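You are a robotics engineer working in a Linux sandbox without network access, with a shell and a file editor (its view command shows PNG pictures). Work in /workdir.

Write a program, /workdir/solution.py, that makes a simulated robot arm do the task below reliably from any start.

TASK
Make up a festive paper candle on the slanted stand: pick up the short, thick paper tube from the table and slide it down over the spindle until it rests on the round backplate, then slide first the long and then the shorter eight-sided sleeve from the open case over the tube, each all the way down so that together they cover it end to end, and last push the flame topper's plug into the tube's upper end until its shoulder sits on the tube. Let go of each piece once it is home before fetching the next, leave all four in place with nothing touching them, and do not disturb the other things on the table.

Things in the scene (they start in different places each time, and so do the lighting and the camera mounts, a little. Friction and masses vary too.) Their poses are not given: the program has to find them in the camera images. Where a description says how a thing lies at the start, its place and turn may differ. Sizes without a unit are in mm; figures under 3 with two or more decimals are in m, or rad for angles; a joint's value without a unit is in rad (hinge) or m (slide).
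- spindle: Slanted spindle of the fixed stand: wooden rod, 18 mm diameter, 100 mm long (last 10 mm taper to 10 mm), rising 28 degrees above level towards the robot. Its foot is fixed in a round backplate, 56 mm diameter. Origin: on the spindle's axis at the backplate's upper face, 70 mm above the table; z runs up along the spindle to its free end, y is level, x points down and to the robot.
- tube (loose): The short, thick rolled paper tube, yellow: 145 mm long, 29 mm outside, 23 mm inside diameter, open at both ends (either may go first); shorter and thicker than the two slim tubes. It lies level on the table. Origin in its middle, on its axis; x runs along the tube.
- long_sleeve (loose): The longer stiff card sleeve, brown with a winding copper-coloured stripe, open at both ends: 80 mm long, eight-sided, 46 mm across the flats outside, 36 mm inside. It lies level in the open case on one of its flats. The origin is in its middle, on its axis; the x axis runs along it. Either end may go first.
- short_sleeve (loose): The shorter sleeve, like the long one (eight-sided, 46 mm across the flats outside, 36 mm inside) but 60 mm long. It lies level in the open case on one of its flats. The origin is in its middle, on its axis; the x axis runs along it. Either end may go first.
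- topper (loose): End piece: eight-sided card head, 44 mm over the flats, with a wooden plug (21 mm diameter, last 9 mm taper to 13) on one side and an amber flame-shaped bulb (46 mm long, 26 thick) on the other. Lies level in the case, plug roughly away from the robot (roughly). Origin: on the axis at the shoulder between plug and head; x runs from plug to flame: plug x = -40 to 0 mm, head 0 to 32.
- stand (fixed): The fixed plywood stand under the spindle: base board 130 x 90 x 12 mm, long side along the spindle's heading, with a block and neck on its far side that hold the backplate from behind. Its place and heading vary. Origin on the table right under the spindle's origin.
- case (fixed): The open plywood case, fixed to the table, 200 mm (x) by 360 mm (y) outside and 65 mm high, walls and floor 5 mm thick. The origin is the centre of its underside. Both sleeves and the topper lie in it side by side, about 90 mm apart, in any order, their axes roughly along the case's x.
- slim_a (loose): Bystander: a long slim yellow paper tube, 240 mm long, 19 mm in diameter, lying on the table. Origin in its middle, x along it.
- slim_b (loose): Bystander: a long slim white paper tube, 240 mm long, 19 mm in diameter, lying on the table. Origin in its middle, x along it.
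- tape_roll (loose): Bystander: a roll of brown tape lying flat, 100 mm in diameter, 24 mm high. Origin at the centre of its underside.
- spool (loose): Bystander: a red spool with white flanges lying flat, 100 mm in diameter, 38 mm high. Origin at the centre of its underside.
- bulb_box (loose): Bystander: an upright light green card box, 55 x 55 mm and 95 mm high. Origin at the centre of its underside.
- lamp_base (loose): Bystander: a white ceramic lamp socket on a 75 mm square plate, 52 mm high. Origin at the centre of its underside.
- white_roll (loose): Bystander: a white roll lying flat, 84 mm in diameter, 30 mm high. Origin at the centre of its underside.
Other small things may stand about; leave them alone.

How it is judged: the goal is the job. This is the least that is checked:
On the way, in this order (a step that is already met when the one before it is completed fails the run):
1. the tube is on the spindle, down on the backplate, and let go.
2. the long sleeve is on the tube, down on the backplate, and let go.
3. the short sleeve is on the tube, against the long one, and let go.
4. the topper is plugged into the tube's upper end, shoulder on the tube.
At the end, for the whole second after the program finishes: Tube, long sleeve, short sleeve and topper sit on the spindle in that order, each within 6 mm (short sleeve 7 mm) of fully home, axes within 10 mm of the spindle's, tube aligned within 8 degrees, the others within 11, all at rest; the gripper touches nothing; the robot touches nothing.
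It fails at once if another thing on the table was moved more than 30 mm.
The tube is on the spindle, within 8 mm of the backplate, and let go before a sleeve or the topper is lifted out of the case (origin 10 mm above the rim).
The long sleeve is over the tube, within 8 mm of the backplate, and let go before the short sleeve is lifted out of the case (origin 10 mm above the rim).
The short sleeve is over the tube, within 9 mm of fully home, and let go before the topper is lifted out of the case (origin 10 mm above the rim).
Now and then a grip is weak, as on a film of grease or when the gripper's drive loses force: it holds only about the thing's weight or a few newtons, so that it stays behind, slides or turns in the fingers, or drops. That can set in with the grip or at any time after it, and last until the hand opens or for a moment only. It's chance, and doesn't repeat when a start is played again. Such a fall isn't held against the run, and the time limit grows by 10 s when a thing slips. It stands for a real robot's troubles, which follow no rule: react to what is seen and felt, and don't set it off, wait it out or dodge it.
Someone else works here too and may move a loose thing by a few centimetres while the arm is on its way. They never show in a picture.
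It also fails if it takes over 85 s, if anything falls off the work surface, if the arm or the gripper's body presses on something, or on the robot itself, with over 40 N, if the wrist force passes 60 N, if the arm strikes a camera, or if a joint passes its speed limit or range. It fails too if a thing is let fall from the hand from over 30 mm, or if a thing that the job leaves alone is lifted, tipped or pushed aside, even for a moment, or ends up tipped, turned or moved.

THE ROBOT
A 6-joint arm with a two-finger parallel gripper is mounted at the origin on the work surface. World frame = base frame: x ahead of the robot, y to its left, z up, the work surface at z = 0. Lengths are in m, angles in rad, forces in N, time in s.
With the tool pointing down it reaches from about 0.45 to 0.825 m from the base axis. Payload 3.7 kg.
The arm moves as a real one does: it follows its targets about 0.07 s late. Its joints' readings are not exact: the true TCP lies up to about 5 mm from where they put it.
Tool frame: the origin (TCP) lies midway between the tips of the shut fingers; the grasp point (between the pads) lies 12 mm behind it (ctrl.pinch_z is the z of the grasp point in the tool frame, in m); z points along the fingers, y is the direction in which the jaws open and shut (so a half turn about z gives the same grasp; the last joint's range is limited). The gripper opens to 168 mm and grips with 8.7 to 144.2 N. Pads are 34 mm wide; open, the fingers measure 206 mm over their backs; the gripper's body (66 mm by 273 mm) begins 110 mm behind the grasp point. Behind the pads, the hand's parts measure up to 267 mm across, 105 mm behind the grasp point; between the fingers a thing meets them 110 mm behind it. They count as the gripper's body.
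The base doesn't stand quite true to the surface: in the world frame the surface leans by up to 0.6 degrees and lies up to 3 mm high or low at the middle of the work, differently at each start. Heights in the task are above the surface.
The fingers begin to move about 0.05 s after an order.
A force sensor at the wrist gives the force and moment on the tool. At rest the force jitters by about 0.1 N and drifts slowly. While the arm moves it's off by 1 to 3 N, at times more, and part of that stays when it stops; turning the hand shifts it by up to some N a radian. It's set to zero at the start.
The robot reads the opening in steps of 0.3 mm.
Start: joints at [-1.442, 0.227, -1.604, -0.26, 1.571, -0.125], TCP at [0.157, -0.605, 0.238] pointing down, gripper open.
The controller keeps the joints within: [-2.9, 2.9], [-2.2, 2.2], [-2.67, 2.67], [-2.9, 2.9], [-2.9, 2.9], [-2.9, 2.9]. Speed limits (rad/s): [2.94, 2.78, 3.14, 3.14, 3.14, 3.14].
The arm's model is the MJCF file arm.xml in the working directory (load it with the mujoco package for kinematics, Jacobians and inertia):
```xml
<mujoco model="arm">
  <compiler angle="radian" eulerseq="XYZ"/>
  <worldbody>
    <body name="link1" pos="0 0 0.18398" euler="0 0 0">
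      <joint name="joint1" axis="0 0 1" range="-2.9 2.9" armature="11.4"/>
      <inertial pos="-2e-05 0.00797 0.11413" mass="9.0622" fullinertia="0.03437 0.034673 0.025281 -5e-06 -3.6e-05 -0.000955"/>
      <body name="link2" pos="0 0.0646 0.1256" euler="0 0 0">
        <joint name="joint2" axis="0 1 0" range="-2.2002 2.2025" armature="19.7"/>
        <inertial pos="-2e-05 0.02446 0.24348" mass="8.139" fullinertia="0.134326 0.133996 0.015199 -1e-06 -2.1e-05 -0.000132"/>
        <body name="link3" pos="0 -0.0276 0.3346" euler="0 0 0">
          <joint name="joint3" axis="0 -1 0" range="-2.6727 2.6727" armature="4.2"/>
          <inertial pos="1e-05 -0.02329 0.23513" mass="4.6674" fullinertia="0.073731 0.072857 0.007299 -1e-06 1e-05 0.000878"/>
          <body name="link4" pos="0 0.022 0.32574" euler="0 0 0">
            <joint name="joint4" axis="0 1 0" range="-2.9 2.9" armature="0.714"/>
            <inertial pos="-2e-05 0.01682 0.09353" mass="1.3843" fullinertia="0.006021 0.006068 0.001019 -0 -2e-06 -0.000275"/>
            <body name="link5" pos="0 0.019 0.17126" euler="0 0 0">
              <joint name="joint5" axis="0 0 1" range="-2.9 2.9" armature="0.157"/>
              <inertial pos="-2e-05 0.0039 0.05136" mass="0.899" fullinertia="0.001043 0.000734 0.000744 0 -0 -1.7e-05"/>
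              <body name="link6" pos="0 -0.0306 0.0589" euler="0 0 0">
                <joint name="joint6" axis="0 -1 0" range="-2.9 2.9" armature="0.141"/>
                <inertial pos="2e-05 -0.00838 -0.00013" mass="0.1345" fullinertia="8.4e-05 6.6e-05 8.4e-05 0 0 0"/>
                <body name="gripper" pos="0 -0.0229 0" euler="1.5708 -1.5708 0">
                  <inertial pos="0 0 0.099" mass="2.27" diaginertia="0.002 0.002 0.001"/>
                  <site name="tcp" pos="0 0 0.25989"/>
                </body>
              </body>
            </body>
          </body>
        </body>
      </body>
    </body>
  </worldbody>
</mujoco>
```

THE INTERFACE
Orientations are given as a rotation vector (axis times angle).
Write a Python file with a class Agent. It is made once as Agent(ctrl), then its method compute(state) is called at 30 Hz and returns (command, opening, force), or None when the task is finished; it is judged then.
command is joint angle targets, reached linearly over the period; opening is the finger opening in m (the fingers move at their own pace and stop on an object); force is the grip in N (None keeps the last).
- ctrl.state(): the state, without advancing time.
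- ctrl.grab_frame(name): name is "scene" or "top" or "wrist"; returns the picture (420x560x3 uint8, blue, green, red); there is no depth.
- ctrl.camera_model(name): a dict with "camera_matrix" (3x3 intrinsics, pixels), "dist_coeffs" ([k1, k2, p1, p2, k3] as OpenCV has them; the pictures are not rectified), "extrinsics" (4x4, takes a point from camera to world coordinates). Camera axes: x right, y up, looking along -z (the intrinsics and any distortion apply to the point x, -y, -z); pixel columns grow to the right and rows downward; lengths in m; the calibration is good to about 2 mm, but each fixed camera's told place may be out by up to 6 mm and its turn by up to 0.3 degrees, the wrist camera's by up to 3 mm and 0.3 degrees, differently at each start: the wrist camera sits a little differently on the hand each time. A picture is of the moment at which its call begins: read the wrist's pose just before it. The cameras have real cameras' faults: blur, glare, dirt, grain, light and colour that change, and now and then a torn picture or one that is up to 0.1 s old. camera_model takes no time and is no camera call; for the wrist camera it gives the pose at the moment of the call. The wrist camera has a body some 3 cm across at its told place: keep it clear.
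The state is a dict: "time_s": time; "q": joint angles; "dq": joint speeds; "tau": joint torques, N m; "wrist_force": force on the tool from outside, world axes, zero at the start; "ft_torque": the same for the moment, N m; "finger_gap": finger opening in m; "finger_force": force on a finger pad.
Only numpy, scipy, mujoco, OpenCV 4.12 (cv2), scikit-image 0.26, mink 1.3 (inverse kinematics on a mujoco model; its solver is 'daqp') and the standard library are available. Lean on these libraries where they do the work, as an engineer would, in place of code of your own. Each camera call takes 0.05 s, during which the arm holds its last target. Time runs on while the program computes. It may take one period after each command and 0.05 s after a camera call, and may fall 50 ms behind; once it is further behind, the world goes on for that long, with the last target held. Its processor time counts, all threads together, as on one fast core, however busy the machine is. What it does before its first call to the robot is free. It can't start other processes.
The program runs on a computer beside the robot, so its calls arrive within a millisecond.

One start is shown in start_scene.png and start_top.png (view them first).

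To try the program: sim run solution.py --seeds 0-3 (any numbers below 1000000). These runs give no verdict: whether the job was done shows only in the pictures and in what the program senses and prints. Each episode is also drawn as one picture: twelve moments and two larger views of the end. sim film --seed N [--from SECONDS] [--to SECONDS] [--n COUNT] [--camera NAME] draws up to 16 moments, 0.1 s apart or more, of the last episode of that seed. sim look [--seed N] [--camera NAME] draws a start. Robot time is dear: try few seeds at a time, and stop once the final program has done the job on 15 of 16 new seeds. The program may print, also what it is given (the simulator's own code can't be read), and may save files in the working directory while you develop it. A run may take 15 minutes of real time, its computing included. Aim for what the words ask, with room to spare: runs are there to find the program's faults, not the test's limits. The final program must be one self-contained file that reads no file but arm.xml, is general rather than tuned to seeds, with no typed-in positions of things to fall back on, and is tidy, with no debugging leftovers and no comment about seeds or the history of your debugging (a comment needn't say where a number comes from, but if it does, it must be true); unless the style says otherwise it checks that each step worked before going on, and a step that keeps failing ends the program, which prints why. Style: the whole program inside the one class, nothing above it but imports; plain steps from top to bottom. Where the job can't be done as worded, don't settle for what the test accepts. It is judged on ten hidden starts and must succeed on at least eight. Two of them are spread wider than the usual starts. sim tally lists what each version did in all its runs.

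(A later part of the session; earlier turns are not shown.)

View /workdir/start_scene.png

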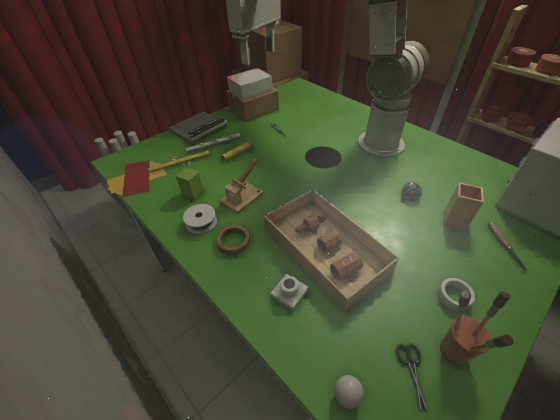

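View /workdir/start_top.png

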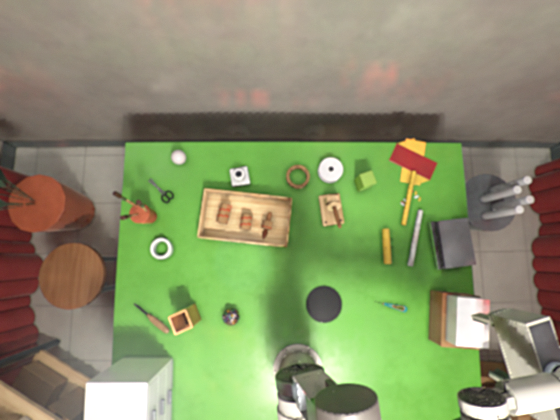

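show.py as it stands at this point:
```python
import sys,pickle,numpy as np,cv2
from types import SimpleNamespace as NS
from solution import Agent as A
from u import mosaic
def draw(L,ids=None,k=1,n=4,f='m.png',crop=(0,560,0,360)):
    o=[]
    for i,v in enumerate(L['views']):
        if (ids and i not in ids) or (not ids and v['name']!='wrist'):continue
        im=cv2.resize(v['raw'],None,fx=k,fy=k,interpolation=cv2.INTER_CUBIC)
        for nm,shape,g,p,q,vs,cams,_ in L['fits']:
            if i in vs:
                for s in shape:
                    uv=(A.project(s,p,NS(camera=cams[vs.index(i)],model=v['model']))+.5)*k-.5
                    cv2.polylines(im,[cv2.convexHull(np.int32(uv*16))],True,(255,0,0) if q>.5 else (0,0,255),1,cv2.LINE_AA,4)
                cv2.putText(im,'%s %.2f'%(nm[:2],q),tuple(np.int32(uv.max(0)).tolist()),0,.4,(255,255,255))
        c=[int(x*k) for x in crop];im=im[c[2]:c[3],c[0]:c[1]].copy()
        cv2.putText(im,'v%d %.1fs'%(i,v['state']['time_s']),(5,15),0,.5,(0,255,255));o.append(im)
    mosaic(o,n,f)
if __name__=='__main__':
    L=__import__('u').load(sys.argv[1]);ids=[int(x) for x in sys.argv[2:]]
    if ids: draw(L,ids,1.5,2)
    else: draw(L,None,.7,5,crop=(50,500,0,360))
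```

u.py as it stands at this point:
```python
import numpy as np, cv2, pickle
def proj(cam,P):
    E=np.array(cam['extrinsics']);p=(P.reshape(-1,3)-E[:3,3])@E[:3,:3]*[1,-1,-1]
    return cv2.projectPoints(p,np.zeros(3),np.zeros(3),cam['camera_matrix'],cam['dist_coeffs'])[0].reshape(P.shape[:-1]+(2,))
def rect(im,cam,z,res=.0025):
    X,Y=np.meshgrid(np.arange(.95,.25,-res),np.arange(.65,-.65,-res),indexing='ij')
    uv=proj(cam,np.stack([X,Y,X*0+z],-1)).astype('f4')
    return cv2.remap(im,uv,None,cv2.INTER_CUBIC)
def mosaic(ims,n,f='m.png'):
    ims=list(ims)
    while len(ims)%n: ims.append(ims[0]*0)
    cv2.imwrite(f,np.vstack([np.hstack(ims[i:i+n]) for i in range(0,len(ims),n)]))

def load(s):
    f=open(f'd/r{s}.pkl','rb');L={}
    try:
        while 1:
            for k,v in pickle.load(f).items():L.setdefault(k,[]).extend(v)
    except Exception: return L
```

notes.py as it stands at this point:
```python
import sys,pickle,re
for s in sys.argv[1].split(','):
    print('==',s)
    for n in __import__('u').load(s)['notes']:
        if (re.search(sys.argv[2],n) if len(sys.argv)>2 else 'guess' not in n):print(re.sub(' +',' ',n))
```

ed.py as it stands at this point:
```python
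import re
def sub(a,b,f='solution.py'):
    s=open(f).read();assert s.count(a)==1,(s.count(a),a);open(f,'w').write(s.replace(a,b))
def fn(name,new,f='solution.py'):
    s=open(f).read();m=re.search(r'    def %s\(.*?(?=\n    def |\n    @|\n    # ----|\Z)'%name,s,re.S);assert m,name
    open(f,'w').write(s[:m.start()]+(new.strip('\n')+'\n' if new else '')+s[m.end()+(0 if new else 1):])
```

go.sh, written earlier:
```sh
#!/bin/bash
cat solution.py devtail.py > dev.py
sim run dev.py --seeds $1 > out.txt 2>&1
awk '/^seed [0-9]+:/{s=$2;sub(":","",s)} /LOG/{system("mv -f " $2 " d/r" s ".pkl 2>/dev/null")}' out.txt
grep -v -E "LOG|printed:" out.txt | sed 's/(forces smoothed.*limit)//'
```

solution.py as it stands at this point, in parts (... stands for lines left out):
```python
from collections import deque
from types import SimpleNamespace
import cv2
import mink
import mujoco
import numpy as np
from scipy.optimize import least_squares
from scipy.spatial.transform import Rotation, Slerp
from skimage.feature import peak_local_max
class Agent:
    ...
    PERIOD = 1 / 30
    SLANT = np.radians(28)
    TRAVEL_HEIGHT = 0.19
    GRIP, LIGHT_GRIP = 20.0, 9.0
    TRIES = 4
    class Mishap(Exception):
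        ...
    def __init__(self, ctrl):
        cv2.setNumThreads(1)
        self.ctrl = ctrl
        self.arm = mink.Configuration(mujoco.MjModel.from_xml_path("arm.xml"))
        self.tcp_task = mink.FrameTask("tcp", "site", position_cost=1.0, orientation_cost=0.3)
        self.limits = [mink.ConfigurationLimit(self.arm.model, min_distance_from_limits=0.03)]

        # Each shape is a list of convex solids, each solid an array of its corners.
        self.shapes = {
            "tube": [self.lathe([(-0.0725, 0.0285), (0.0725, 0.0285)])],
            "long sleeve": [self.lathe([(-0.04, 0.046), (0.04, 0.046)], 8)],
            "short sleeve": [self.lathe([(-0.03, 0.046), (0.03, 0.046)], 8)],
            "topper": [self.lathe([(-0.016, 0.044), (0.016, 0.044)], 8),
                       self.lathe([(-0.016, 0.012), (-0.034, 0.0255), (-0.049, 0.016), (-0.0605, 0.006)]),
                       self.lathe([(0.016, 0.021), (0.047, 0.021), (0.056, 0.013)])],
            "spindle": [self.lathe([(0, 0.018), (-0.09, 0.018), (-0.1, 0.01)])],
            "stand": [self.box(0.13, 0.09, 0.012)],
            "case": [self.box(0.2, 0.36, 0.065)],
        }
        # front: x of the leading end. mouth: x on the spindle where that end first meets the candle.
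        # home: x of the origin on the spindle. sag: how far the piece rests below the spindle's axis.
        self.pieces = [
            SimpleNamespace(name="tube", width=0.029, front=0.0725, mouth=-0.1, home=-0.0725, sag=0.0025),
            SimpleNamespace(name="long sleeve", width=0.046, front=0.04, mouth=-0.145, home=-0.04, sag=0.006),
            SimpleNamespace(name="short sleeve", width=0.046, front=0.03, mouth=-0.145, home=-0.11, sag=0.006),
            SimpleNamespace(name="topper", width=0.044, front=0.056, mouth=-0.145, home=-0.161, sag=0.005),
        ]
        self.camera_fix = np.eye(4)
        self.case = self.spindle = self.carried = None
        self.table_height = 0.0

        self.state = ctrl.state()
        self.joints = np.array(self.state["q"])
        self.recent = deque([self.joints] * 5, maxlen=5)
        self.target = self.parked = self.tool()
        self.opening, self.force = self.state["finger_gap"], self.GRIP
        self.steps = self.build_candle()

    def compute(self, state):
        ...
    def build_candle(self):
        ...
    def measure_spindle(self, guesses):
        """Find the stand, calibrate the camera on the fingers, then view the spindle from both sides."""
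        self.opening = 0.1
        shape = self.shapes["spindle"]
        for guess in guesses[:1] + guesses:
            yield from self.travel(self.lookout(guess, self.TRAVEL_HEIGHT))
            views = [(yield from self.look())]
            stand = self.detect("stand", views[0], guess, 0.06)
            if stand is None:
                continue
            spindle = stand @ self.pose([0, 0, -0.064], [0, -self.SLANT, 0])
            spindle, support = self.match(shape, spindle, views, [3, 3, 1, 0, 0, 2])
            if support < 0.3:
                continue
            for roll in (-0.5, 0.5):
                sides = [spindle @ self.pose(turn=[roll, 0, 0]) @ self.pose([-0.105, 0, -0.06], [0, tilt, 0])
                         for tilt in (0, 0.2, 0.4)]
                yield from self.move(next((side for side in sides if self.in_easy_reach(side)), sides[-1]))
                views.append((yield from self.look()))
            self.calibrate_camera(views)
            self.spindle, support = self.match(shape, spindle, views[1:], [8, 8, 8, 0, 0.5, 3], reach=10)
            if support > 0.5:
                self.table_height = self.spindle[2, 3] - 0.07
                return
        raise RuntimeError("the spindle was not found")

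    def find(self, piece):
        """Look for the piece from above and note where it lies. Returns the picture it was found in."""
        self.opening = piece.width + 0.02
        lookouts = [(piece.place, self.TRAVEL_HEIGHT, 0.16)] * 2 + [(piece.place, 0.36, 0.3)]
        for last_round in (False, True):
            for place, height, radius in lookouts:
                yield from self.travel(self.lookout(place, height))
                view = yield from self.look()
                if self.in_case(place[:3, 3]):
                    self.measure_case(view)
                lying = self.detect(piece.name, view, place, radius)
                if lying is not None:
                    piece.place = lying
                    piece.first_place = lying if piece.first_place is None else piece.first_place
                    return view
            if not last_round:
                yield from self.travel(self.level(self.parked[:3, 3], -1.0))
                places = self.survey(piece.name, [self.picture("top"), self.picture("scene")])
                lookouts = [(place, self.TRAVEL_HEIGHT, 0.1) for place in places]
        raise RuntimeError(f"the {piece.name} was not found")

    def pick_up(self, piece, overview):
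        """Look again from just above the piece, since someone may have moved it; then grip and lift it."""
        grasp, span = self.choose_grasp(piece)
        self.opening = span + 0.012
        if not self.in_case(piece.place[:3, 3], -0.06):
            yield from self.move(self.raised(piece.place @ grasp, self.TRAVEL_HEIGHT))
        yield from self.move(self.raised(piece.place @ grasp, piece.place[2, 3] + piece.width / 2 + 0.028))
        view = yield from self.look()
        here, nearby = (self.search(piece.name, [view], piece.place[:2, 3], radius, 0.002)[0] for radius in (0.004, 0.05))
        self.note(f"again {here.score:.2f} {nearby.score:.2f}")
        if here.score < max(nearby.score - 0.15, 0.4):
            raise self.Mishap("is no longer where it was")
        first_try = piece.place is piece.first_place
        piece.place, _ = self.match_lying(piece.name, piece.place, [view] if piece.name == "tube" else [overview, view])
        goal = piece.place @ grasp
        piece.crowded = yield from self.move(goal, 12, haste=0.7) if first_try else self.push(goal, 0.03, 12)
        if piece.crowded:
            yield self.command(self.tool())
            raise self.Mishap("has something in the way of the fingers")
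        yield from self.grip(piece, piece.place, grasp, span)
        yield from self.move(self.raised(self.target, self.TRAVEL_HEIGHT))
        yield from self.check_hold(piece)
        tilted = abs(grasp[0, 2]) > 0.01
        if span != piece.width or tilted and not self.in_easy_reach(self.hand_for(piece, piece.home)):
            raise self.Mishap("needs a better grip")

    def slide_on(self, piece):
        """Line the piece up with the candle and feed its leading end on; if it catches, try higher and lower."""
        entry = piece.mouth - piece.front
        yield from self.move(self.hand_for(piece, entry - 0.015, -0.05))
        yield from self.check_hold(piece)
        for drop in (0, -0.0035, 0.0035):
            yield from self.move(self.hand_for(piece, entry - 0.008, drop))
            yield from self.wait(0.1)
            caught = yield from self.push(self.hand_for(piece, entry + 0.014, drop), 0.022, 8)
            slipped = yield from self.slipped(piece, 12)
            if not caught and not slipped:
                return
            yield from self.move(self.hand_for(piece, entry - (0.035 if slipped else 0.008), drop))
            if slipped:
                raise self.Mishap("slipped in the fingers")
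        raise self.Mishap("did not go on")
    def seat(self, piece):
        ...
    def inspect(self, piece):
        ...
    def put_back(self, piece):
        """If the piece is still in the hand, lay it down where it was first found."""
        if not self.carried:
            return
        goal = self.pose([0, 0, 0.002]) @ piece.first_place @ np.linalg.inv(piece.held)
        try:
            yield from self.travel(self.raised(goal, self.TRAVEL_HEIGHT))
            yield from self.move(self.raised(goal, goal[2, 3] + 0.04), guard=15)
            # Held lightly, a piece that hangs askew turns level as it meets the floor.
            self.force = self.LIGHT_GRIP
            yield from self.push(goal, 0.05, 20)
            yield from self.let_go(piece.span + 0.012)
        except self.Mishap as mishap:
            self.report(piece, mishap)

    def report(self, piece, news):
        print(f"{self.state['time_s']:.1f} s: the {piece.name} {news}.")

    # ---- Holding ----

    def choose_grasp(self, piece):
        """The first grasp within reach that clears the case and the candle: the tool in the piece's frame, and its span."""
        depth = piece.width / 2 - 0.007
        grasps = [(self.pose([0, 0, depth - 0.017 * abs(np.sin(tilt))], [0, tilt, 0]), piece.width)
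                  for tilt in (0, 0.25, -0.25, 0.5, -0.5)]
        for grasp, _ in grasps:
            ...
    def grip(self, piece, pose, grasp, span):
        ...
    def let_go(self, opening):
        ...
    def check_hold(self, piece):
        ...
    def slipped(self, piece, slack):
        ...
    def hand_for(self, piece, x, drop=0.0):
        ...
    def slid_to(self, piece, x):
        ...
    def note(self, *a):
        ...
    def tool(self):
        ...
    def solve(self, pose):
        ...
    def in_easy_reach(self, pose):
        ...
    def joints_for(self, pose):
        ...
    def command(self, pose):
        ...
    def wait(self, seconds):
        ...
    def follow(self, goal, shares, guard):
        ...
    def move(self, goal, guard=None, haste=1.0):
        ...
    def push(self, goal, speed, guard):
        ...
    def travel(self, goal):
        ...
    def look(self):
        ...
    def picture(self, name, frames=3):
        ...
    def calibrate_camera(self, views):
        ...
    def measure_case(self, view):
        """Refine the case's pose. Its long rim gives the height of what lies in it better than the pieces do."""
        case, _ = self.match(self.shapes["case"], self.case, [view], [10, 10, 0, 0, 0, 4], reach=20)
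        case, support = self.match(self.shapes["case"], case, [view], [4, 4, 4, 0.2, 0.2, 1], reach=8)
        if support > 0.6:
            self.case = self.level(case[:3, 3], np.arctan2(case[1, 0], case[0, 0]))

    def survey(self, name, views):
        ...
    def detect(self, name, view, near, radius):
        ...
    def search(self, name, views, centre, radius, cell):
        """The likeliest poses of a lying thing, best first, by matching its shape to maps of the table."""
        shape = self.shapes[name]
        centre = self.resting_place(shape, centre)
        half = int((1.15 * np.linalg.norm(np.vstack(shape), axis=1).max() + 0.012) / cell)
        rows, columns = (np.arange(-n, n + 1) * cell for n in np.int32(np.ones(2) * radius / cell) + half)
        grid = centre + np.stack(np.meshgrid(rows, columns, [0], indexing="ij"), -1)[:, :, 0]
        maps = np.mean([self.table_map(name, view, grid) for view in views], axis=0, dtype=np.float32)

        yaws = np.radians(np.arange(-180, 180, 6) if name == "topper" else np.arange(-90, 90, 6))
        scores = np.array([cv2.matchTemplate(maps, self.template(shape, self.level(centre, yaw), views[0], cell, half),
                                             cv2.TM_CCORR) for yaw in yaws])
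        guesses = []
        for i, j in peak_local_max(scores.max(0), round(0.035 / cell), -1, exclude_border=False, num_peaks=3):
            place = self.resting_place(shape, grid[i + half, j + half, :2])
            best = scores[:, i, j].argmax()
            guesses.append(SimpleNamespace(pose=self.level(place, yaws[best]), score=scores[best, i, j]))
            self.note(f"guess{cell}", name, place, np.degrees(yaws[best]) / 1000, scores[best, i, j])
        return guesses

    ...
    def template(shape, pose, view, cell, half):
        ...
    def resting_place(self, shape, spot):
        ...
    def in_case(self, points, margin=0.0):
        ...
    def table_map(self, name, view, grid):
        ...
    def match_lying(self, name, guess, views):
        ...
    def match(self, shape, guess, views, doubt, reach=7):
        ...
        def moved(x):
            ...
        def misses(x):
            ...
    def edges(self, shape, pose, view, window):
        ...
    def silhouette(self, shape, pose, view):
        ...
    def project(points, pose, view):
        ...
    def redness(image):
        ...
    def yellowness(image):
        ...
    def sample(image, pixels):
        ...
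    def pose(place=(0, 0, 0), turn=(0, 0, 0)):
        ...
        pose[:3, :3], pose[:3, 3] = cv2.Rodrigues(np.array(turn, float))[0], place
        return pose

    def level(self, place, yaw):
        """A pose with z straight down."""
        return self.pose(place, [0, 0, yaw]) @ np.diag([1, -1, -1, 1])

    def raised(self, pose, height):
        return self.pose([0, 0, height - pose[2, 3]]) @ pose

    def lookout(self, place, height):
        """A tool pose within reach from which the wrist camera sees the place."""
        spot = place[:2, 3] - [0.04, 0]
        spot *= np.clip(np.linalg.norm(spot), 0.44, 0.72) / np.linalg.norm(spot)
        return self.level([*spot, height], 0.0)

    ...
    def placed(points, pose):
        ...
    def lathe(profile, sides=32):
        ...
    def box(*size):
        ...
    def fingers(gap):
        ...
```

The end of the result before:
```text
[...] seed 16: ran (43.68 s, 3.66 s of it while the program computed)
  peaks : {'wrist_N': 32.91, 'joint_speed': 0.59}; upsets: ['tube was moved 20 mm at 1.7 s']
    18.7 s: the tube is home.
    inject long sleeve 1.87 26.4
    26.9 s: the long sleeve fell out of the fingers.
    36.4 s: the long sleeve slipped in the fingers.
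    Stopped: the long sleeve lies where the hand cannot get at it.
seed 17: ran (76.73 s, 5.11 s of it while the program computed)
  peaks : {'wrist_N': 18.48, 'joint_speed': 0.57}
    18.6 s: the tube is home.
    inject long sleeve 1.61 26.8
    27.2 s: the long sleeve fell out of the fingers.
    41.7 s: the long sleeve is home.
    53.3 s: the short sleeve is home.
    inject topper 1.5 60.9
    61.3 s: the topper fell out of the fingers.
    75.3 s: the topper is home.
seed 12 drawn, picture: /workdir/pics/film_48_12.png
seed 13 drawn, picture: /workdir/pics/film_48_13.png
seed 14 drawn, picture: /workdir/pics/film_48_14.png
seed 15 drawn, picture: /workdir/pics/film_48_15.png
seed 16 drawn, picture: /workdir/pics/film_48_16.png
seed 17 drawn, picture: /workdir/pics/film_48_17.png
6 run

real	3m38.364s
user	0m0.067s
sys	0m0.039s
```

```bash
cd /workdir; python - <<'E'
from show import *;from u import load
o=[]
for s,ids in((12,[-1]),(13,[-1]),(14,[-1]),(15,[16,-2,-1]),(16,[17,19,-1])):
    L=load(s)
    for i in ids: draw(L,[i%len(L['views'])],1,1,'t.png');o.append(cv2.imread('t.png'))
mosaic(o,3)
E
python notes.py 12,13,14,15,16 'cand (long|short)|slip long' | tail -70
```

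View /workdir/m.png

```text
== 12
 27.8 cand long sleeve 1.57 lead 0.37 [540. 136. 25.5]
 32.2 slip long sleeve 0 0.95
 33.4 slip long sleeve 0 0.93
 35.1 slip long sleeve 0 0.95
 39.7 cand short sleeve 1.58 lead 0.94 [512.8 223.4 25.5]
 46.1 cand short sleeve 0.93 lead 0.27 [439.3 -86.9 25.2]
 46.1 cand short sleeve 0.97 lead 0.26 [ 637.3 -126.9 25.2]
 46.1 cand short sleeve 0.84 lead 0.04 [ 573.3 -122.9 25.2]
== 13
 20.4 cand long sleeve 1.00 lead 0.16 [460. 328. 27.7]
 20.4 cand long sleeve 0.81 lead -0.32 [506. 414. 27.7]
 20.4 cand long sleeve 0.66 lead -0.61 [498. 240. 27.7]
 25.2 slip long sleeve 0 0.95
 26.4 slip long sleeve 6 -0.07
 26.5 slip long sleeve -15 0.14
 27.6 cand long sleeve 1.08 lead 0.17 [491.3 72.8 24.3]
 27.6 cand long sleeve 0.75 lead -0.13 [401.3 66.8 24.3]
 27.6 cand long sleeve 0.64 lead -0.62 [497.3 236.8 27.7]
== 14
 20.8 cand long sleeve 1.32 lead 0.21 [482. 288. 23.]
 25.2 slip long sleeve 0 0.95
 27.3 cand long sleeve 1.27 lead 0.24 [355.1 21. 22.7]
== 15
 20.1 cand long sleeve 1.23 lead 0.24 [510. 128. 23.2]
 20.1 cand long sleeve 0.94 lead -0.31 [570. 300. 23.2]
 20.1 cand long sleeve 0.74 lead -0.70 [542. 216. 23.2]
 25.0 slip long sleeve 0 0.97
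 26.7 cand long sleeve 1.26 lead 0.15 [493.6 74.1 23.2]
 26.7 cand long sleeve 0.81 lead -0.05 [ 575.6 -161.9 18.8]
 26.7 cand long sleeve 0.86 lead 0.15 [ 629.6 -127.9 18.8]
 34.1 slip long sleeve 0 0.98
 39.2 cand long sleeve 0.68 lead -0.01 [349.3 43.1 18.8]
 39.2 cand long sleeve 0.68 lead -0.74 [541.3 219.1 23.5]
 39.2 cand long sleeve 0.64 lead 0.01 [351.3 95.1 18.8]
 40.6 cand long sleeve 0.69 lead -0.01 [349.3 43.1 18.8]
 40.6 cand long sleeve 0.67 lead -0.75 [541.3 219.1 23.3]
 40.6 cand long sleeve 0.64 lead 0.01 [351.3 95.1 18.8]
 42.9 cand long sleeve 1.02 lead 0.15 [ 637.3 -128.9 18.8]
 42.9 cand long sleeve 0.99 lead -0.19 [555.3 301.1 24.4]
 42.9 cand long sleeve 0.68 lead -0.07 [ 581.3 -164.9 18.8]
== 16
 20.2 cand long sleeve 1.42 lead 0.34 [502. 216. 27.2]
 24.6 slip long sleeve 0 0.97
 25.6 slip long sleeve 0 0.96
 28.6 cand long sleeve 1.25 lead 0.25 [587.4 4. 26. ]
 29.4 cand long sleeve 1.23 lead 0.24 [587.4 4. 26. ]
 29.4 cand long sleeve 0.96 lead -0.05 [481.4 14. 26. ]
 29.4 cand long sleeve 0.35 lead 0.06 [587.4 68. 26. ]
 36.3 slip long sleeve -11 0.55
 36.4 slip long sleeve -11 0.54
 36.4 slip long sleeve -10 0.54
 41.5 cand long sleeve 1.21 lead 0.23 [587.7 3. 26. ]
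 41.5 cand long sleeve 0.90 lead -0.01 [515.7 9. 26. ]
 41.5 cand long sleeve 0.71 lead 0.18 [457.7 189. 27.2]
```

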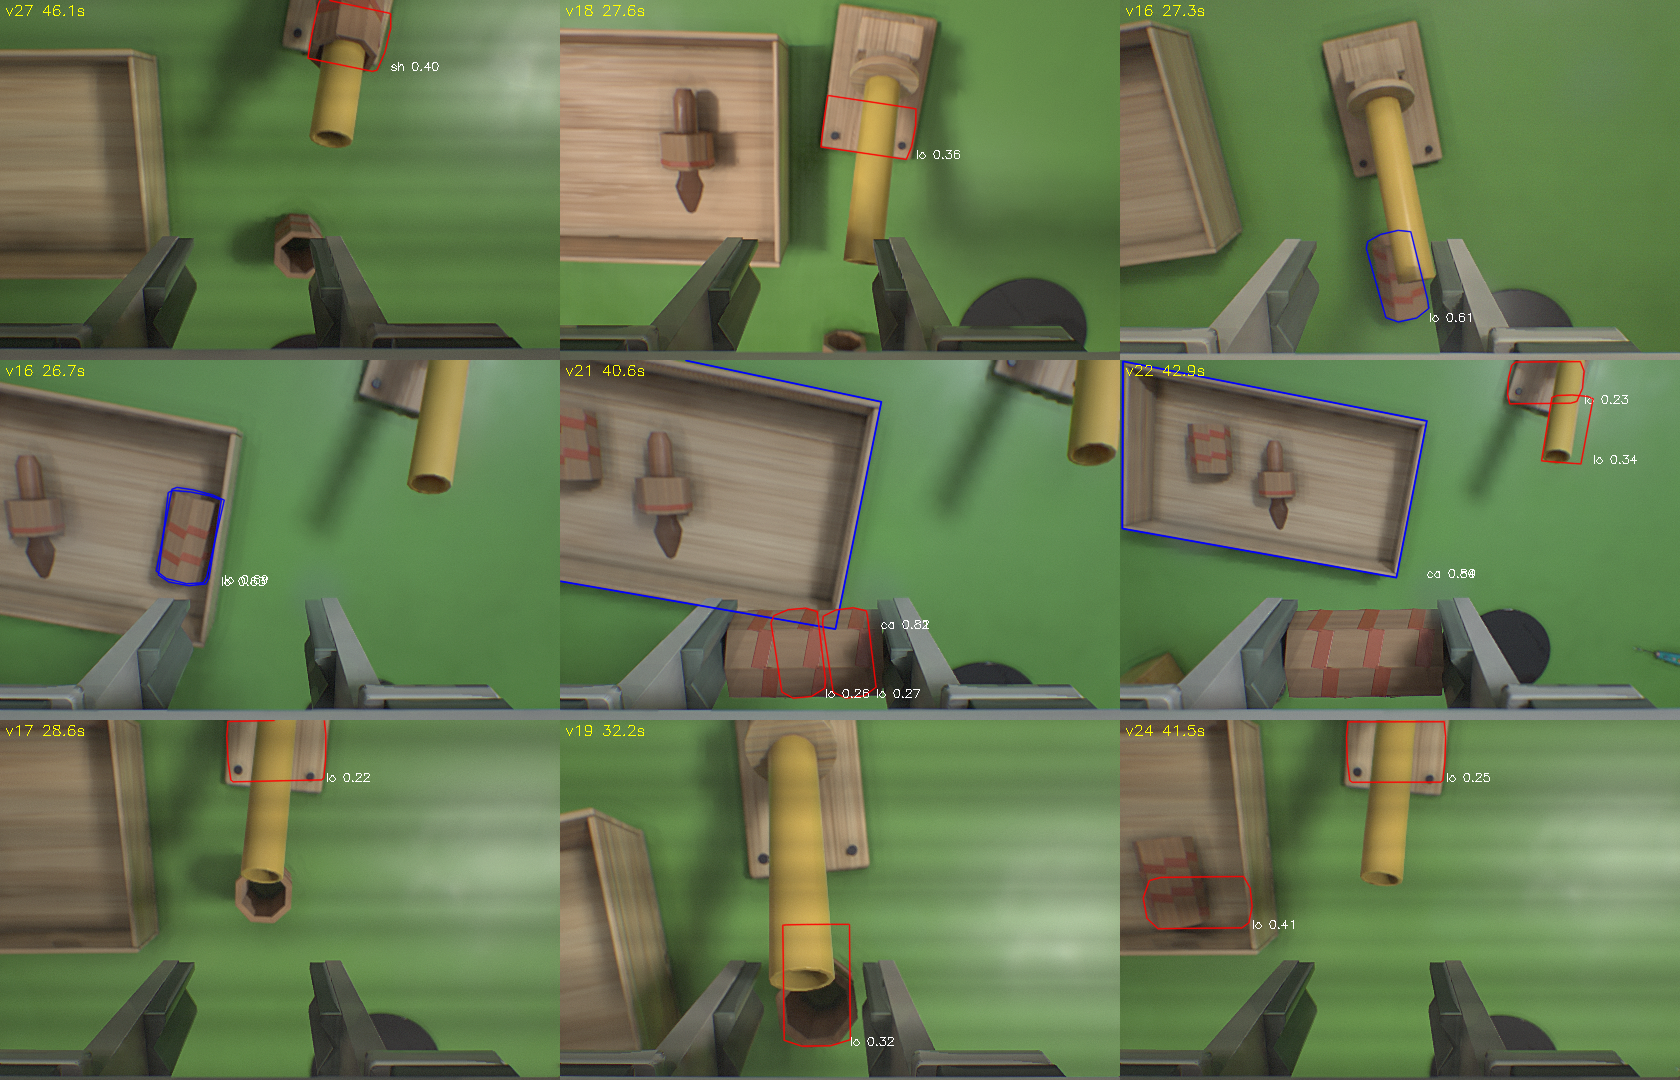

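```bash
cd /workdir; python - <<'E'
from ed import *
sub('''        # front: x of''','''        for name in ("long sleeve", "short sleeve"):
            self.shapes[f"{name} on end"] = [self.shapes[name][0][:, ::-1]]
        # front: x of''')
fn('find','''
    def find(self, piece):
        """Look for the piece from above and note how it lies. Returns the picture it was found in."""
        yield from self.rise()
        self.opening = piece.width + 0.02
        may_stand = "sleeve" in piece.name and piece.first_place is not None
        postures = [piece.name, f"{piece.name} on end"] if may_stand else [piece.name]
        for place, aside, height in self.lookouts(piece):
            yield from self.move(self.lookout(self.pose([0, aside, 0]) @ place, height))
            view = self.without_candle((yield from self.look()), piece)
            if self.in_case(place[:3, 3]):
                self.measure_case(view)
            found = self.detect(postures, view, place, 0.85 * height)
            if found:
                piece.posture, piece.place = found.name, found.pose
                if piece.first_place is None:
                    piece.first_place = piece.place
                return view
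        raise RuntimeError(f"the {piece.name} was not found")

    def lookouts(self, piece):
        """Where to look, from how far aside and from what height: ever wider around the expected place."""
        near = [(piece.place, aside, self.TRAVEL_HEIGHT) for aside in (0, 0.07, -0.07)]
        return near + [(self.pose(turn=[0, 0, swing]) @ self.level([0.5, 0, 0], 0), 0, 0.36) for swing in (0, 0.6, -0.6)]
''')
fn('pick_up','''
    def pick_up(self, piece, overview):
        """Look again from just above the piece, since someone may have moved it; then grip and lift it."""
        grasp, span = self.choose_grasp(piece)
        self.opening = span + 0.012
        untouched = piece.place is piece.first_place
        if not (untouched and self.in_case(piece.place[:3, 3])):
            yield from self.move(self.raised(piece.place @ grasp, self.TRAVEL_HEIGHT))
        top = piece.place[2, 3] + np.vstack(self.shapes[piece.posture])[:, 2].max()
        yield from self.move(self.raised(piece.place @ grasp, top + 0.028))

        view = self.without_candle((yield from self.look()), piece)
        here, nearby = (self.search(piece.posture, [view], piece.place[:2, 3], radius, 0.002)[0] for radius in (0.004, 0.05))
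        self.note(f"again {here.score:.2f} {nearby.score:.2f}")
        if here.score < max(nearby.score - 0.15, 0.4):
            raise self.Mishap("is no longer where it was")
        piece.place, _ = self.match_lying(piece.posture, piece.place, [view] if piece.name == "tube" else [overview, view])

        goal = piece.place @ grasp
        piece.crowded = yield from self.move(goal, 12, haste=0.7) if untouched else self.push(goal, 0.03, 12)
        if piece.crowded:
            yield self.command(self.tool())
            raise self.Mishap("has something in the way of the fingers")
        yield from self.grip(piece, piece.place, grasp, span)

        tip = self.upright(self.spindle @ self.pose([piece.mouth, 0, 0]))
        x, y, _ = self.placed(np.vstack(self.shapes[piece.posture]), np.linalg.inv(tip) @ piece.place).T
        if not untouched and y.min() < 0.026 and y.max() > -0.026 and -0.018 < x.max() < 0.1:
            yield from self.move(self.pose(tip[:3, :3] @ [-x.max() - 0.018, 0, -0.004]) @ self.target, guard=12)
        yield from self.rise()
        if span != piece.width or piece.posture != piece.name:
            raise self.Mishap("needs a better grip")
        if abs(grasp[0, 2]) > 0.01 and not all(self.in_easy_reach(self.hand_for(piece, x, drop)) for x, drop in (
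                (piece.home, 0), (piece.mouth - piece.front - 0.035, -0.05))):
            raise self.Mishap("needs a better grip")
        yield from self.check_hold(piece)
''')
sub('''        goal = self.pose([0, 0, 0.002]) @ piece.first_place @ np.linalg.inv(piece.held)
        try:
            yield from self.travel(self.raised(goal, self.TRAVEL_HEIGHT))
''','''        laid = piece.first_place @ self.pose([0, 0, -0.002])
        if piece.posture != piece.name:
            # A sleeve that stood on end is set down leaning so far that it tips onto its side.
            rise = (piece.front + piece.width / 2) * np.sqrt(0.5) - piece.width / 2
            laid = laid @ self.pose([0, 0, -rise], [0, 0, -np.pi / 2]) @ self.pose([0.015, 0, 0], [0, 0.85, 0])
        goal = laid @ np.linalg.inv(piece.held)
        try:
            yield from self.rise()
            yield from self.move(self.raised(goal, self.TRAVEL_HEIGHT))
''')
sub('''            yield from self.move(self.raised(goal, self.TRAVEL_HEIGHT))
            yield from self.move(self.raised(goal, goal[2, 3] + 0.04), guard=15)''','''            yield from self.move(self.raised(goal, self.target[2, 3]))
            yield from self.move(self.raised(goal, goal[2, 3] + 0.03), guard=15)''')
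sub('''        try:
            yield from self.rise()
''','''        try:
            yield from self.rise(0.06 * (piece.posture != piece.name))
''')
fn('travel','''
    def rise(self, extra=0.0):
        """Go straight up until the hand is clear of everything."""
        if self.target[2, 3] < self.TRAVEL_HEIGHT + extra - 0.005:
            yield from self.move(self.raised(self.target, self.TRAVEL_HEIGHT + extra))
''')
sub('''            yield from self.travel(self.lookout(guess, self.TRAVEL_HEIGHT))
''','''            yield from self.move(self.lookout(guess, self.TRAVEL_HEIGHT))
''')
sub('self.detect("stand", views','self.detect(["stand"], views');sub('spindle = stand @','spindle = stand.pose @')
sub('self.target = self.parked = self.tool()','self.target = self.tool()')
sub('0.44, 0.72)','0.36, 0.72)')
sub('self.level(case[:3, 3], np.arctan2(case[1, 0], case[0, 0]))','self.upright(case)')
sub('''    def raised(''','''    def upright(self, pose):
        return self.level(pose[:3, 3], np.arctan2(pose[1, 0], pose[0, 0]))

    def raised(''')
fn('choose_grasp','''
    def grasps(self, piece):
        """Ways to grip the piece, the best first: the tool's pose in the piece's frame, and the jaws' span."""
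        def grasp(place, turn, tilt, depth):
            return self.pose(place, [0, 0, turn]) @ self.pose(turn=[0, tilt, 0]) @ self.pose([0, 0, depth])

        def facing_ahead(turns):
            return sorted(turns, key=lambda turn: -(piece.place @ self.pose(turn=[0, 0, turn]))[:3, 0] @ self.spindle[:3, 0])

        if piece.posture != piece.name:
            return [(grasp([0, 0, 0.012 - piece.front], turn, tilt, 0.014), piece.width)
                    for turn in facing_ahead(np.arange(8) * np.pi / 4)[:5] for tilt in (-0.25, 0, -0.5)]
        depth = piece.width / 2 - 0.007
        shifts = [0] if piece.name == "topper" else [0, max(0.018 - piece.front, -0.03)]
        by_the_sides = [(grasp([x, 0, 0], 0, tilt, depth - 0.015 * abs(tilt)), piece.width)
                        for tilt in (0, 0.25, -0.25, 0.5, -0.5) for x in shifts]
        by_the_ends = [(grasp([0, 0, 0], turn, 0, depth), 2 * piece.front)
                       for turn in facing_ahead([np.pi / 2, -np.pi / 2]) if "sleeve" in piece.name]
        return by_the_ends + by_the_sides if piece.crowded else by_the_sides + by_the_ends

    def choose_grasp(self, piece):
        """The best grasp within reach that keeps the hand and its camera clear of the case and the candle."""
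        corners = self.box(0.195, 0.355, 0)[[0, 2, 6, 4, 0]] - [0, 0, 0.0325]
        rim = np.vstack([np.linspace(a, b, 60) for a, b in zip(corners, corners[1:])])
        candle = [np.linspace(*np.split(solid, 2), 12).reshape(-1, 3) for solid in self.candle(piece)]
        tops = np.vstack([self.placed(rim, self.case), *candle])
        obstacles = np.vstack([tops * [1, 1, share] for share in np.linspace(0.2, 1, 5)])
        for grasp, span in self.grasps(piece):
            hand = piece.place @ grasp
            x, y, z = self.placed(obstacles, np.linalg.inv(hand)).T
            fingers = (abs(x) < 0.019) & (abs(abs(y) - span / 2 - 0.013) < 0.015) & (z < 0.003)
            slides = (abs(x) < 0.036) & (abs(y) < span / 2 + 0.06) & (z < -0.115)
            body = (abs(x) < 0.038) & (abs(y) < 0.142) & (z < -0.119)
            camera = (abs(x - 0.075) < 0.045) & (abs(y - 0.015) < 0.025) & (z < -0.19)
            clear = not np.any(fingers | slides | body | camera)
            if clear and self.in_easy_reach(hand) and self.in_easy_reach(self.raised(hand, self.TRAVEL_HEIGHT)):
                self.note("grasp", grasp[:3, 3], cv2.Rodrigues(grasp[:3, :3])[0].ravel(), span)
                return grasp, span
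        raise RuntimeError(f"the {piece.name} lies where the hand cannot get at it")

    def candle(self, piece):
        """The solids of the stand and of the pieces that go on before this one, in the world frame."""
        foot = self.upright(self.spindle)
        solids = [self.placed(self.shapes["stand"][0] + [0, 0, 0.064], foot),
                  self.placed(self.lathe([(0, 0.056), (0.045, 0.056)]), self.spindle),
                  self.placed(self.lathe([(0, 0.018), (-0.098, 0.014)]), self.spindle)]
        for before in self.pieces[:[p.name for p in self.pieces].index(piece.name)]:
            solids.append(self.placed(self.shapes[before.name][0] + [before.home, 0, before.sag], self.spindle))
        return solids
''')
fn('detect','''
    def without_candle(self, view, piece):
        """The view with the stand and the candle masked, so that neither is taken for the piece."""
        view.hidden |= cv2.dilate(self.silhouette(self.candle(piece), np.eye(4), view), np.ones((7, 7), np.uint8))
        return view

    def detect(self, names, view, near, radius):
        """The best sighting of one of the named shapes within `radius` of the pose `near`, or None."""
        rivals = {"long sleeve": ["short sleeve", "topper"], "short sleeve": ["topper"]}.get(names[0], [])
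        sightings = []
        for name in names:
            for rough in self.search(name, [view], near[:2, 3], radius, 0.004):
                boxed = self.in_case(rough.pose[:3, 3])
                own, *others = (self.search(shape, [view], rough.pose[:2, 3], 0.03, 0.002)[0]
                                for shape in [name] + (rivals if boxed else []))
                lead = own.score - max([other.score for other in others], default=own.score - 0.2)
                self.note(f"cand {name} {own.score:.2f} lead {lead:.2f}", own.pose[:3, 3])
                if lead < -0.1 or own.score < (1.25 if name == "tube" else 0.6 if boxed else 0.9):
                    continue
                own.pose, support = self.match_lying(name, own.pose, [view])
                if support > 0.35:
                    sightings.append((own.score + lead + support, own))
                    if own.score > 1.3 and lead > 0.15:
                        break
        return max(sightings, key=lambda sighting: sighting[0], default=(0, None))[1]
''')
sub('SimpleNamespace(pose=self.level(place','SimpleNamespace(name=name, pose=self.level(place')
E
time ./go.sh 12-16 inject.py
```

```text
seed 12: ran (72.98 s, 3.76 s of it while the program computed)
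  peaks : {'wrist_N': 21.77, 'joint_speed': 0.59}
    inject tube 0.38 13.3
    13.7 s: the tube fell out of the fingers.
    26.4 s: the tube is home.
    38.4 s: the long sleeve is home.
    inject short sleeve 0.51 44.7
    45.2 s: the short sleeve fell out of the fingers.
    59.8 s: the short sleeve is home.
    71.5 s: the topper is home.
seed 13: ran (30.19 s, 3.27 s of it while the program computed)
  peaks : {'wrist_N': 28.85, 'joint_speed': 0.67}; upsets: ['tube was moved 32 mm at 7.1 s']
    18.9 s: the tube is home.
    inject long sleeve 0.8 26.0
    26.4 s: the long sleeve fell out of the fingers.
    Stopped: the long sleeve lies where the hand cannot get at it.
seed 14: ran (93.01 s, 7.12 s of it while the program computed)
  peaks : {'wrist_N': 26.26, 'joint_speed': 0.65}
    18.1 s: the tube is home.
    inject long sleeve 0.56 24.8
    25.2 s: the long sleeve fell out of the fingers.
    33.2 s: the long sleeve slipped in the fingers.
    57.2 s: the long sleeve is home.
    inject short sleeve 1.71 65.4
    65.8 s: the short sleeve fell out of the fingers.
    79.6 s: the short sleeve is home.
    91.6 s: the topper is home.
seed 15: ran (39.72 s, 8.73 s of it while the program computed)
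  peaks : {'wrist_N': 18.6, 'joint_speed': 0.58}
    18.6 s: the tube is home.
    inject long sleeve 0.2 25.3
    25.8 s: the long sleeve fell out of the fingers.
    Stopped: the long sleeve lies where the hand cannot get at it.
seed 16: stopped at 44.92 s: the arm or the gripper's body pressed on something with over 40 N (gripper body/arm wrist3 on tube_c4) (44.92 s, 7.48 s of it while the program computed)
  peaks : {'wrist_N': 40.68, 'joint_speed': 0.59}; upsets: ['tube was moved 20 mm at 1.7 s']
    18.6 s: the tube is home.
    inject long sleeve 1.87 26.5
    26.9 s: the long sleeve fell out of the fingers.
seed 12 drawn, picture: /workdir/pics/film_53_12.png
seed 13 drawn, picture: /workdir/pics/film_53_13.png
seed 14 drawn, picture: /workdir/pics/film_53_14.png
seed 15 drawn, picture: /workdir/pics/film_53_15.png
seed 16 drawn, picture: /workdir/pics/film_53_16.png
5 run

real	2m58.675s
user	0m0.064s
sys	0m0.037s
```

```bash
cd /workdir; python - <<'E'
from show import *;from u import load
o=[]
for s,a,b in((13,27,31),(14,25.5,42),(15,26,40),(16,27,45)):
    L=load(s);print('==',s)
    for n in L['notes']:
        if a<float(n[:5])<b and 'guess' not in n and 'fit case' not in n:print(__import__('re').sub(r'\[[^\]]*\] \[[^\]]*\] at','',n))
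    for i,v in enumerate(L['views']):
        if a<v['state']['time_s']<b: draw(L,[i],.62,1,'t.png');o.append(cv2.imread('t.png'))
mosaic(o,5)
E
```

View /workdir/m.png

```text
== 13
 27.7 cand long sleeve 1.02 lead 0.20 [217.6  90.8  24.3]
 27.7  fit long sleeve v[18] sup 0.98  [216.8  89.5  24.3]
 27.7 cand long sleeve 0.52 lead -0.46 [431.6 204.8  27.7]
 27.7 cand long sleeve 0.35 lead 0.20 [433.6  66.8  24.3]
 27.7 cand long sleeve on end 0.80 lead 0.20 [235.6  78.8  41.3]
 27.7 cand long sleeve on end 0.29 lead -0.69 [471.6 224.8  44.7]
 27.7 cand long sleeve on end 0.33 lead -0.11 [477.6 208.8  44.7]
== 14
 26.3 cand long sleeve 1.20 lead 0.20 [351.   -0.8  22.7]
 26.3  fit long sleeve v[16] sup 0.96  [351.2  -1.2  22.7]
 26.3 cand long sleeve 0.24 lead 0.20 [505.  141.2  22.7]
 26.3 cand long sleeve 0.28 lead 0.20 [479.   33.2  22.7]
 26.3 cand long sleeve on end 1.30 lead 0.20 [347.   -0.8  39.7]
 26.3  fit long sleeve on end v[16] sup 0.31  [348.1   0.   39.7]
 26.3 cand long sleeve on end 0.34 lead 0.20 [415.  209.2  40. ]
 26.3 cand long sleeve on end 0.42 lead 0.20 [ 303.  -120.8   39.7]
 26.3 grasp [-25.    0.   11.9] [   0. -250.    0.] 46.0
 28.6 again 1.29 1.29
 28.6  fit long sleeve v[16, 17] sup 0.97  [352.3  -0.9  22.7]
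 33.0 slip long sleeve 0 0.21
 33.1 slip long sleeve 0 0.21
 33.2 slip long sleeve 0 0.21
 38.5 cand long sleeve 0.43 lead 0.20 [256.3 -76.9  22.7]
 38.5 cand long sleeve 0.27 lead 0.20 [506.3 139.1  22.7]
 38.5 cand long sleeve 0.28 lead 0.20 [476.3  29.1  22.7]
 38.5 cand long sleeve on end 0.41 lead 0.20 [270.3 -58.9  39.7]
 38.5 cand long sleeve on end 0.28 lead 0.20 [402.3  15.1  39.7]
 38.5 cand long sleeve on end 0.27 lead 0.20 [486.3  -2.9  39.7]
 40.0 cand long sleeve 0.27 lead 0.20 [498.3 147.1  22.7]
 40.0 cand long sleeve 0.25 lead 0.20 [424.3   5.1  22.7]
 40.0 cand long sleeve 0.29 lead 0.20 [ 278.3 -116.9   22.7]
 40.0 cand long sleeve on end 0.40 lead 0.20 [ 306.3 -110.9   39.7]
 40.0 cand long sleeve on end 0.32 lead 0.20 [474.3  55.1  39.7]
 40.0 cand long sleeve on end 0.22 lead 0.20 [408.3  -2.9  39.7]
 41.6 cand long sleeve 0.26 lead 0.20 [270.3 -62.9  22.7]
 41.6 cand long sleeve 0.34 lead 0.20 [284.3   1.1  22.7]
 41.6 cand long sleeve 0.30 lead 0.20 [ 278.3 -130.9   22.7]
 41.6 cand long sleeve on end 0.39 lead 0.20 [280.3 -66.9  39.7]
 41.6 cand long sleeve on end 0.29 lead 0.20 [484.3  -4.9  39.7]
 41.6 cand long sleeve on end 0.17 lead 0.20 [408.3  37.1  39.7]
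== 15
 26.8 cand long sleeve 0.52 lead -0.12 [411.6  86.5  23.8]
 26.8 cand long sleeve 0.50 lead 0.02 [573.6  74.5  23.8]
 26.8 cand long sleeve 0.27 lead 0.20 [ 567.6 -135.5   18.9]
 26.8 cand long sleeve on end 0.59 lead -0.05 [449.6  74.5  40.8]
 26.8 cand long sleeve on end 0.30 lead 0.20 [435.6 -51.5  35.9]
 26.8 cand long sleeve on end 0.21 lead 0.20 [ 559.6 -133.5   35.9]
 28.8 cand long sleeve 0.77 lead -0.22 [433.6  90.5  23.8]
 28.8 cand long sleeve 0.44 lead -0.01 [571.6  64.5  23.8]
 28.8 cand long sleeve 0.23 lead 0.20 [479.6  -5.5  18.9]
 28.8 cand long sleeve on end 0.86 lead -0.16 [431.6  74.5  40.8]
 28.8 cand long sleeve on end 0.39 lead -0.04 [569.6  50.5  40.8]
 28.8 cand long sleeve on end 0.35 lead 0.20 [439.6  20.5  35.9]
 31.1 cand long sleeve 0.52 lead -0.21 [425.6 116.5  23.8]
 31.1 cand long sleeve 0.49 lead 0.02 [575.6  84.5  23.8]
 31.1 cand long sleeve 0.21 lead 0.20 [ 419.6 -127.5   18.9]
 31.1 cand long sleeve on end 0.64 lead -0.09 [449.6  74.5  40.8]
 31.1  fit long sleeve on end v[18] sup 0.31  [449.8  71.6  40.8]
 31.1 cand long sleeve on end 0.28 lead 0.20 [ 567.6 -125.5   35.9]
 31.1 cand long sleeve on end 0.43 lead -0.05 [577.6  66.5  40.8]
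 33.7 cand long sleeve 0.70 lead -0.24 [430.   82.   23.8]
 33.7 cand long sleeve 1.02 lead -0.17 [550.  302.   23.8]
 33.7 cand long sleeve 0.66 lead -0.76 [540.  220.   23.8]
 33.7 cand long sleeve on end 1.07 lead 0.15 [444.   80.   40.8]
 33.7  fit long sleeve on end v[19] sup 0.34  [444.   79.3  40.8]
 33.7 cand long sleeve on end 0.56 lead -0.63 [570.  274.   40.8]
 33.7 cand long sleeve on end 0.47 lead -0.95 [506.  200.   40.8]
 36.9 cand long sleeve 1.18 lead 0.15 [438.7  72.3  23.8]
 36.9  fit long sleeve v[20] sup 0.61  [438.7  72.8  23.8]
 36.9 cand long sleeve 0.72 lead -0.18 [552.7 280.3  23.8]
 36.9 cand long sleeve 0.67 lead 0.20 [464.7 544.3  18.9]
 36.9 cand long sleeve on end 0.89 lead -0.09 [428.7  86.3  40.8]
 36.9  fit long sleeve on end v[20] sup 0.45  [428.8  86.6  40.8]
 36.9 cand long sleeve on end 0.83 lead -0.08 [548.7 298.3  40.8]
 36.9  fit long sleeve on end v[20] sup 0.41  [550.7 297.6  40.8]
 36.9 cand long sleeve on end 0.64 lead 0.20 [460.7 540.3  35.9]
== 16
 28.7 cand long sleeve 0.42 lead 0.05 [451.5 170.   27.1]
 28.7 cand long sleeve 0.38 lead 0.20 [517.5  28.   26. ]
 28.7 cand long sleeve 0.26 lead -0.06 [543.5 172.   27.1]
 28.7 cand long sleeve on end 0.49 lead 0.20 [533.5  10.   43. ]
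 28.7 cand long sleeve on end 0.28 lead -0.09 [445.5 170.   44.1]
 28.7 cand long sleeve on end 0.30 lead 0.20 [521.5  80.   43. ]
 30.7 cand long sleeve 0.65 lead 0.20 [529.5  10.   26. ]
 30.7 cand long sleeve 0.42 lead 0.05 [435.5 176.   27.1]
 30.7 cand long sleeve 0.33 lead 0.03 [545.5 146.   27.1]
 30.7 cand long sleeve on end 0.60 lead 0.20 [511.5  16.   43. ]
 30.7 cand long sleeve on end 0.24 lead -0.18 [447.5 152.   44.1]
 30.7 cand long sleeve on end 0.24 lead 0.20 [531.5  84.   43. ]
 32.8 cand long sleeve 0.75 lead 0.20 [529.5  12.   26. ]
 32.8 cand long sleeve 0.41 lead 0.01 [451.5 180.   27.1]
 32.8 cand long sleeve 0.13 lead -0.07 [565.5 164.   27.1]
 32.8 cand long sleeve on end 0.65 lead 0.20 [509.5  10.   43. ]
 32.8 cand long sleeve on end 0.18 lead 0.20 [ 347.5 -120.    43. ]
 32.8 cand long sleeve on end 0.28 lead 0.20 [441.5 136.   44.1]
 35.0 cand long sleeve 1.04 lead -0.41 [494.  306.   27.1]
 35.0 cand long sleeve 0.52 lead -0.02 [574.  144.   27.1]
 35.0 cand long sleeve 0.38 lead -0.03 [454.  144.   27.1]
 35.0 cand long sleeve on end 0.65 lead -0.81 [512.  308.   44.1]
 35.0 cand long sleeve on end 0.37 lead -0.20 [590.  168.   44.1]
 35.0 cand long sleeve on end 0.29 lead -0.13 [442.  130.   44.1]
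 38.3 cand long sleeve 1.10 lead 0.20 [530.7   6.3  26. ]
 38.3  fit long sleeve v[21] sup 0.97  [531.6   5.4  26. ]
 38.3 cand long sleeve 1.05 lead -0.32 [494.7 302.3  27.1]
 38.3 cand long sleeve 0.64 lead 0.20 [210.7 274.3  26. ]
 38.3 cand long sleeve on end 1.02 lead -0.33 [510.7 302.3  44.1]
 38.3 cand long sleeve on end 0.86 lead 0.20 [514.7  12.3  43. ]
 38.3 cand long sleeve on end 0.62 lead 0.20 [470.7 558.3  43. ]
 38.3 grasp [-4.1  0.   7.5] [   0. -500.    0.] 46.0
 41.6 again 0.48 0.51
 41.6  fit long sleeve v[21, 22] sup 0.47  [531.7   5.4  26. ]
```

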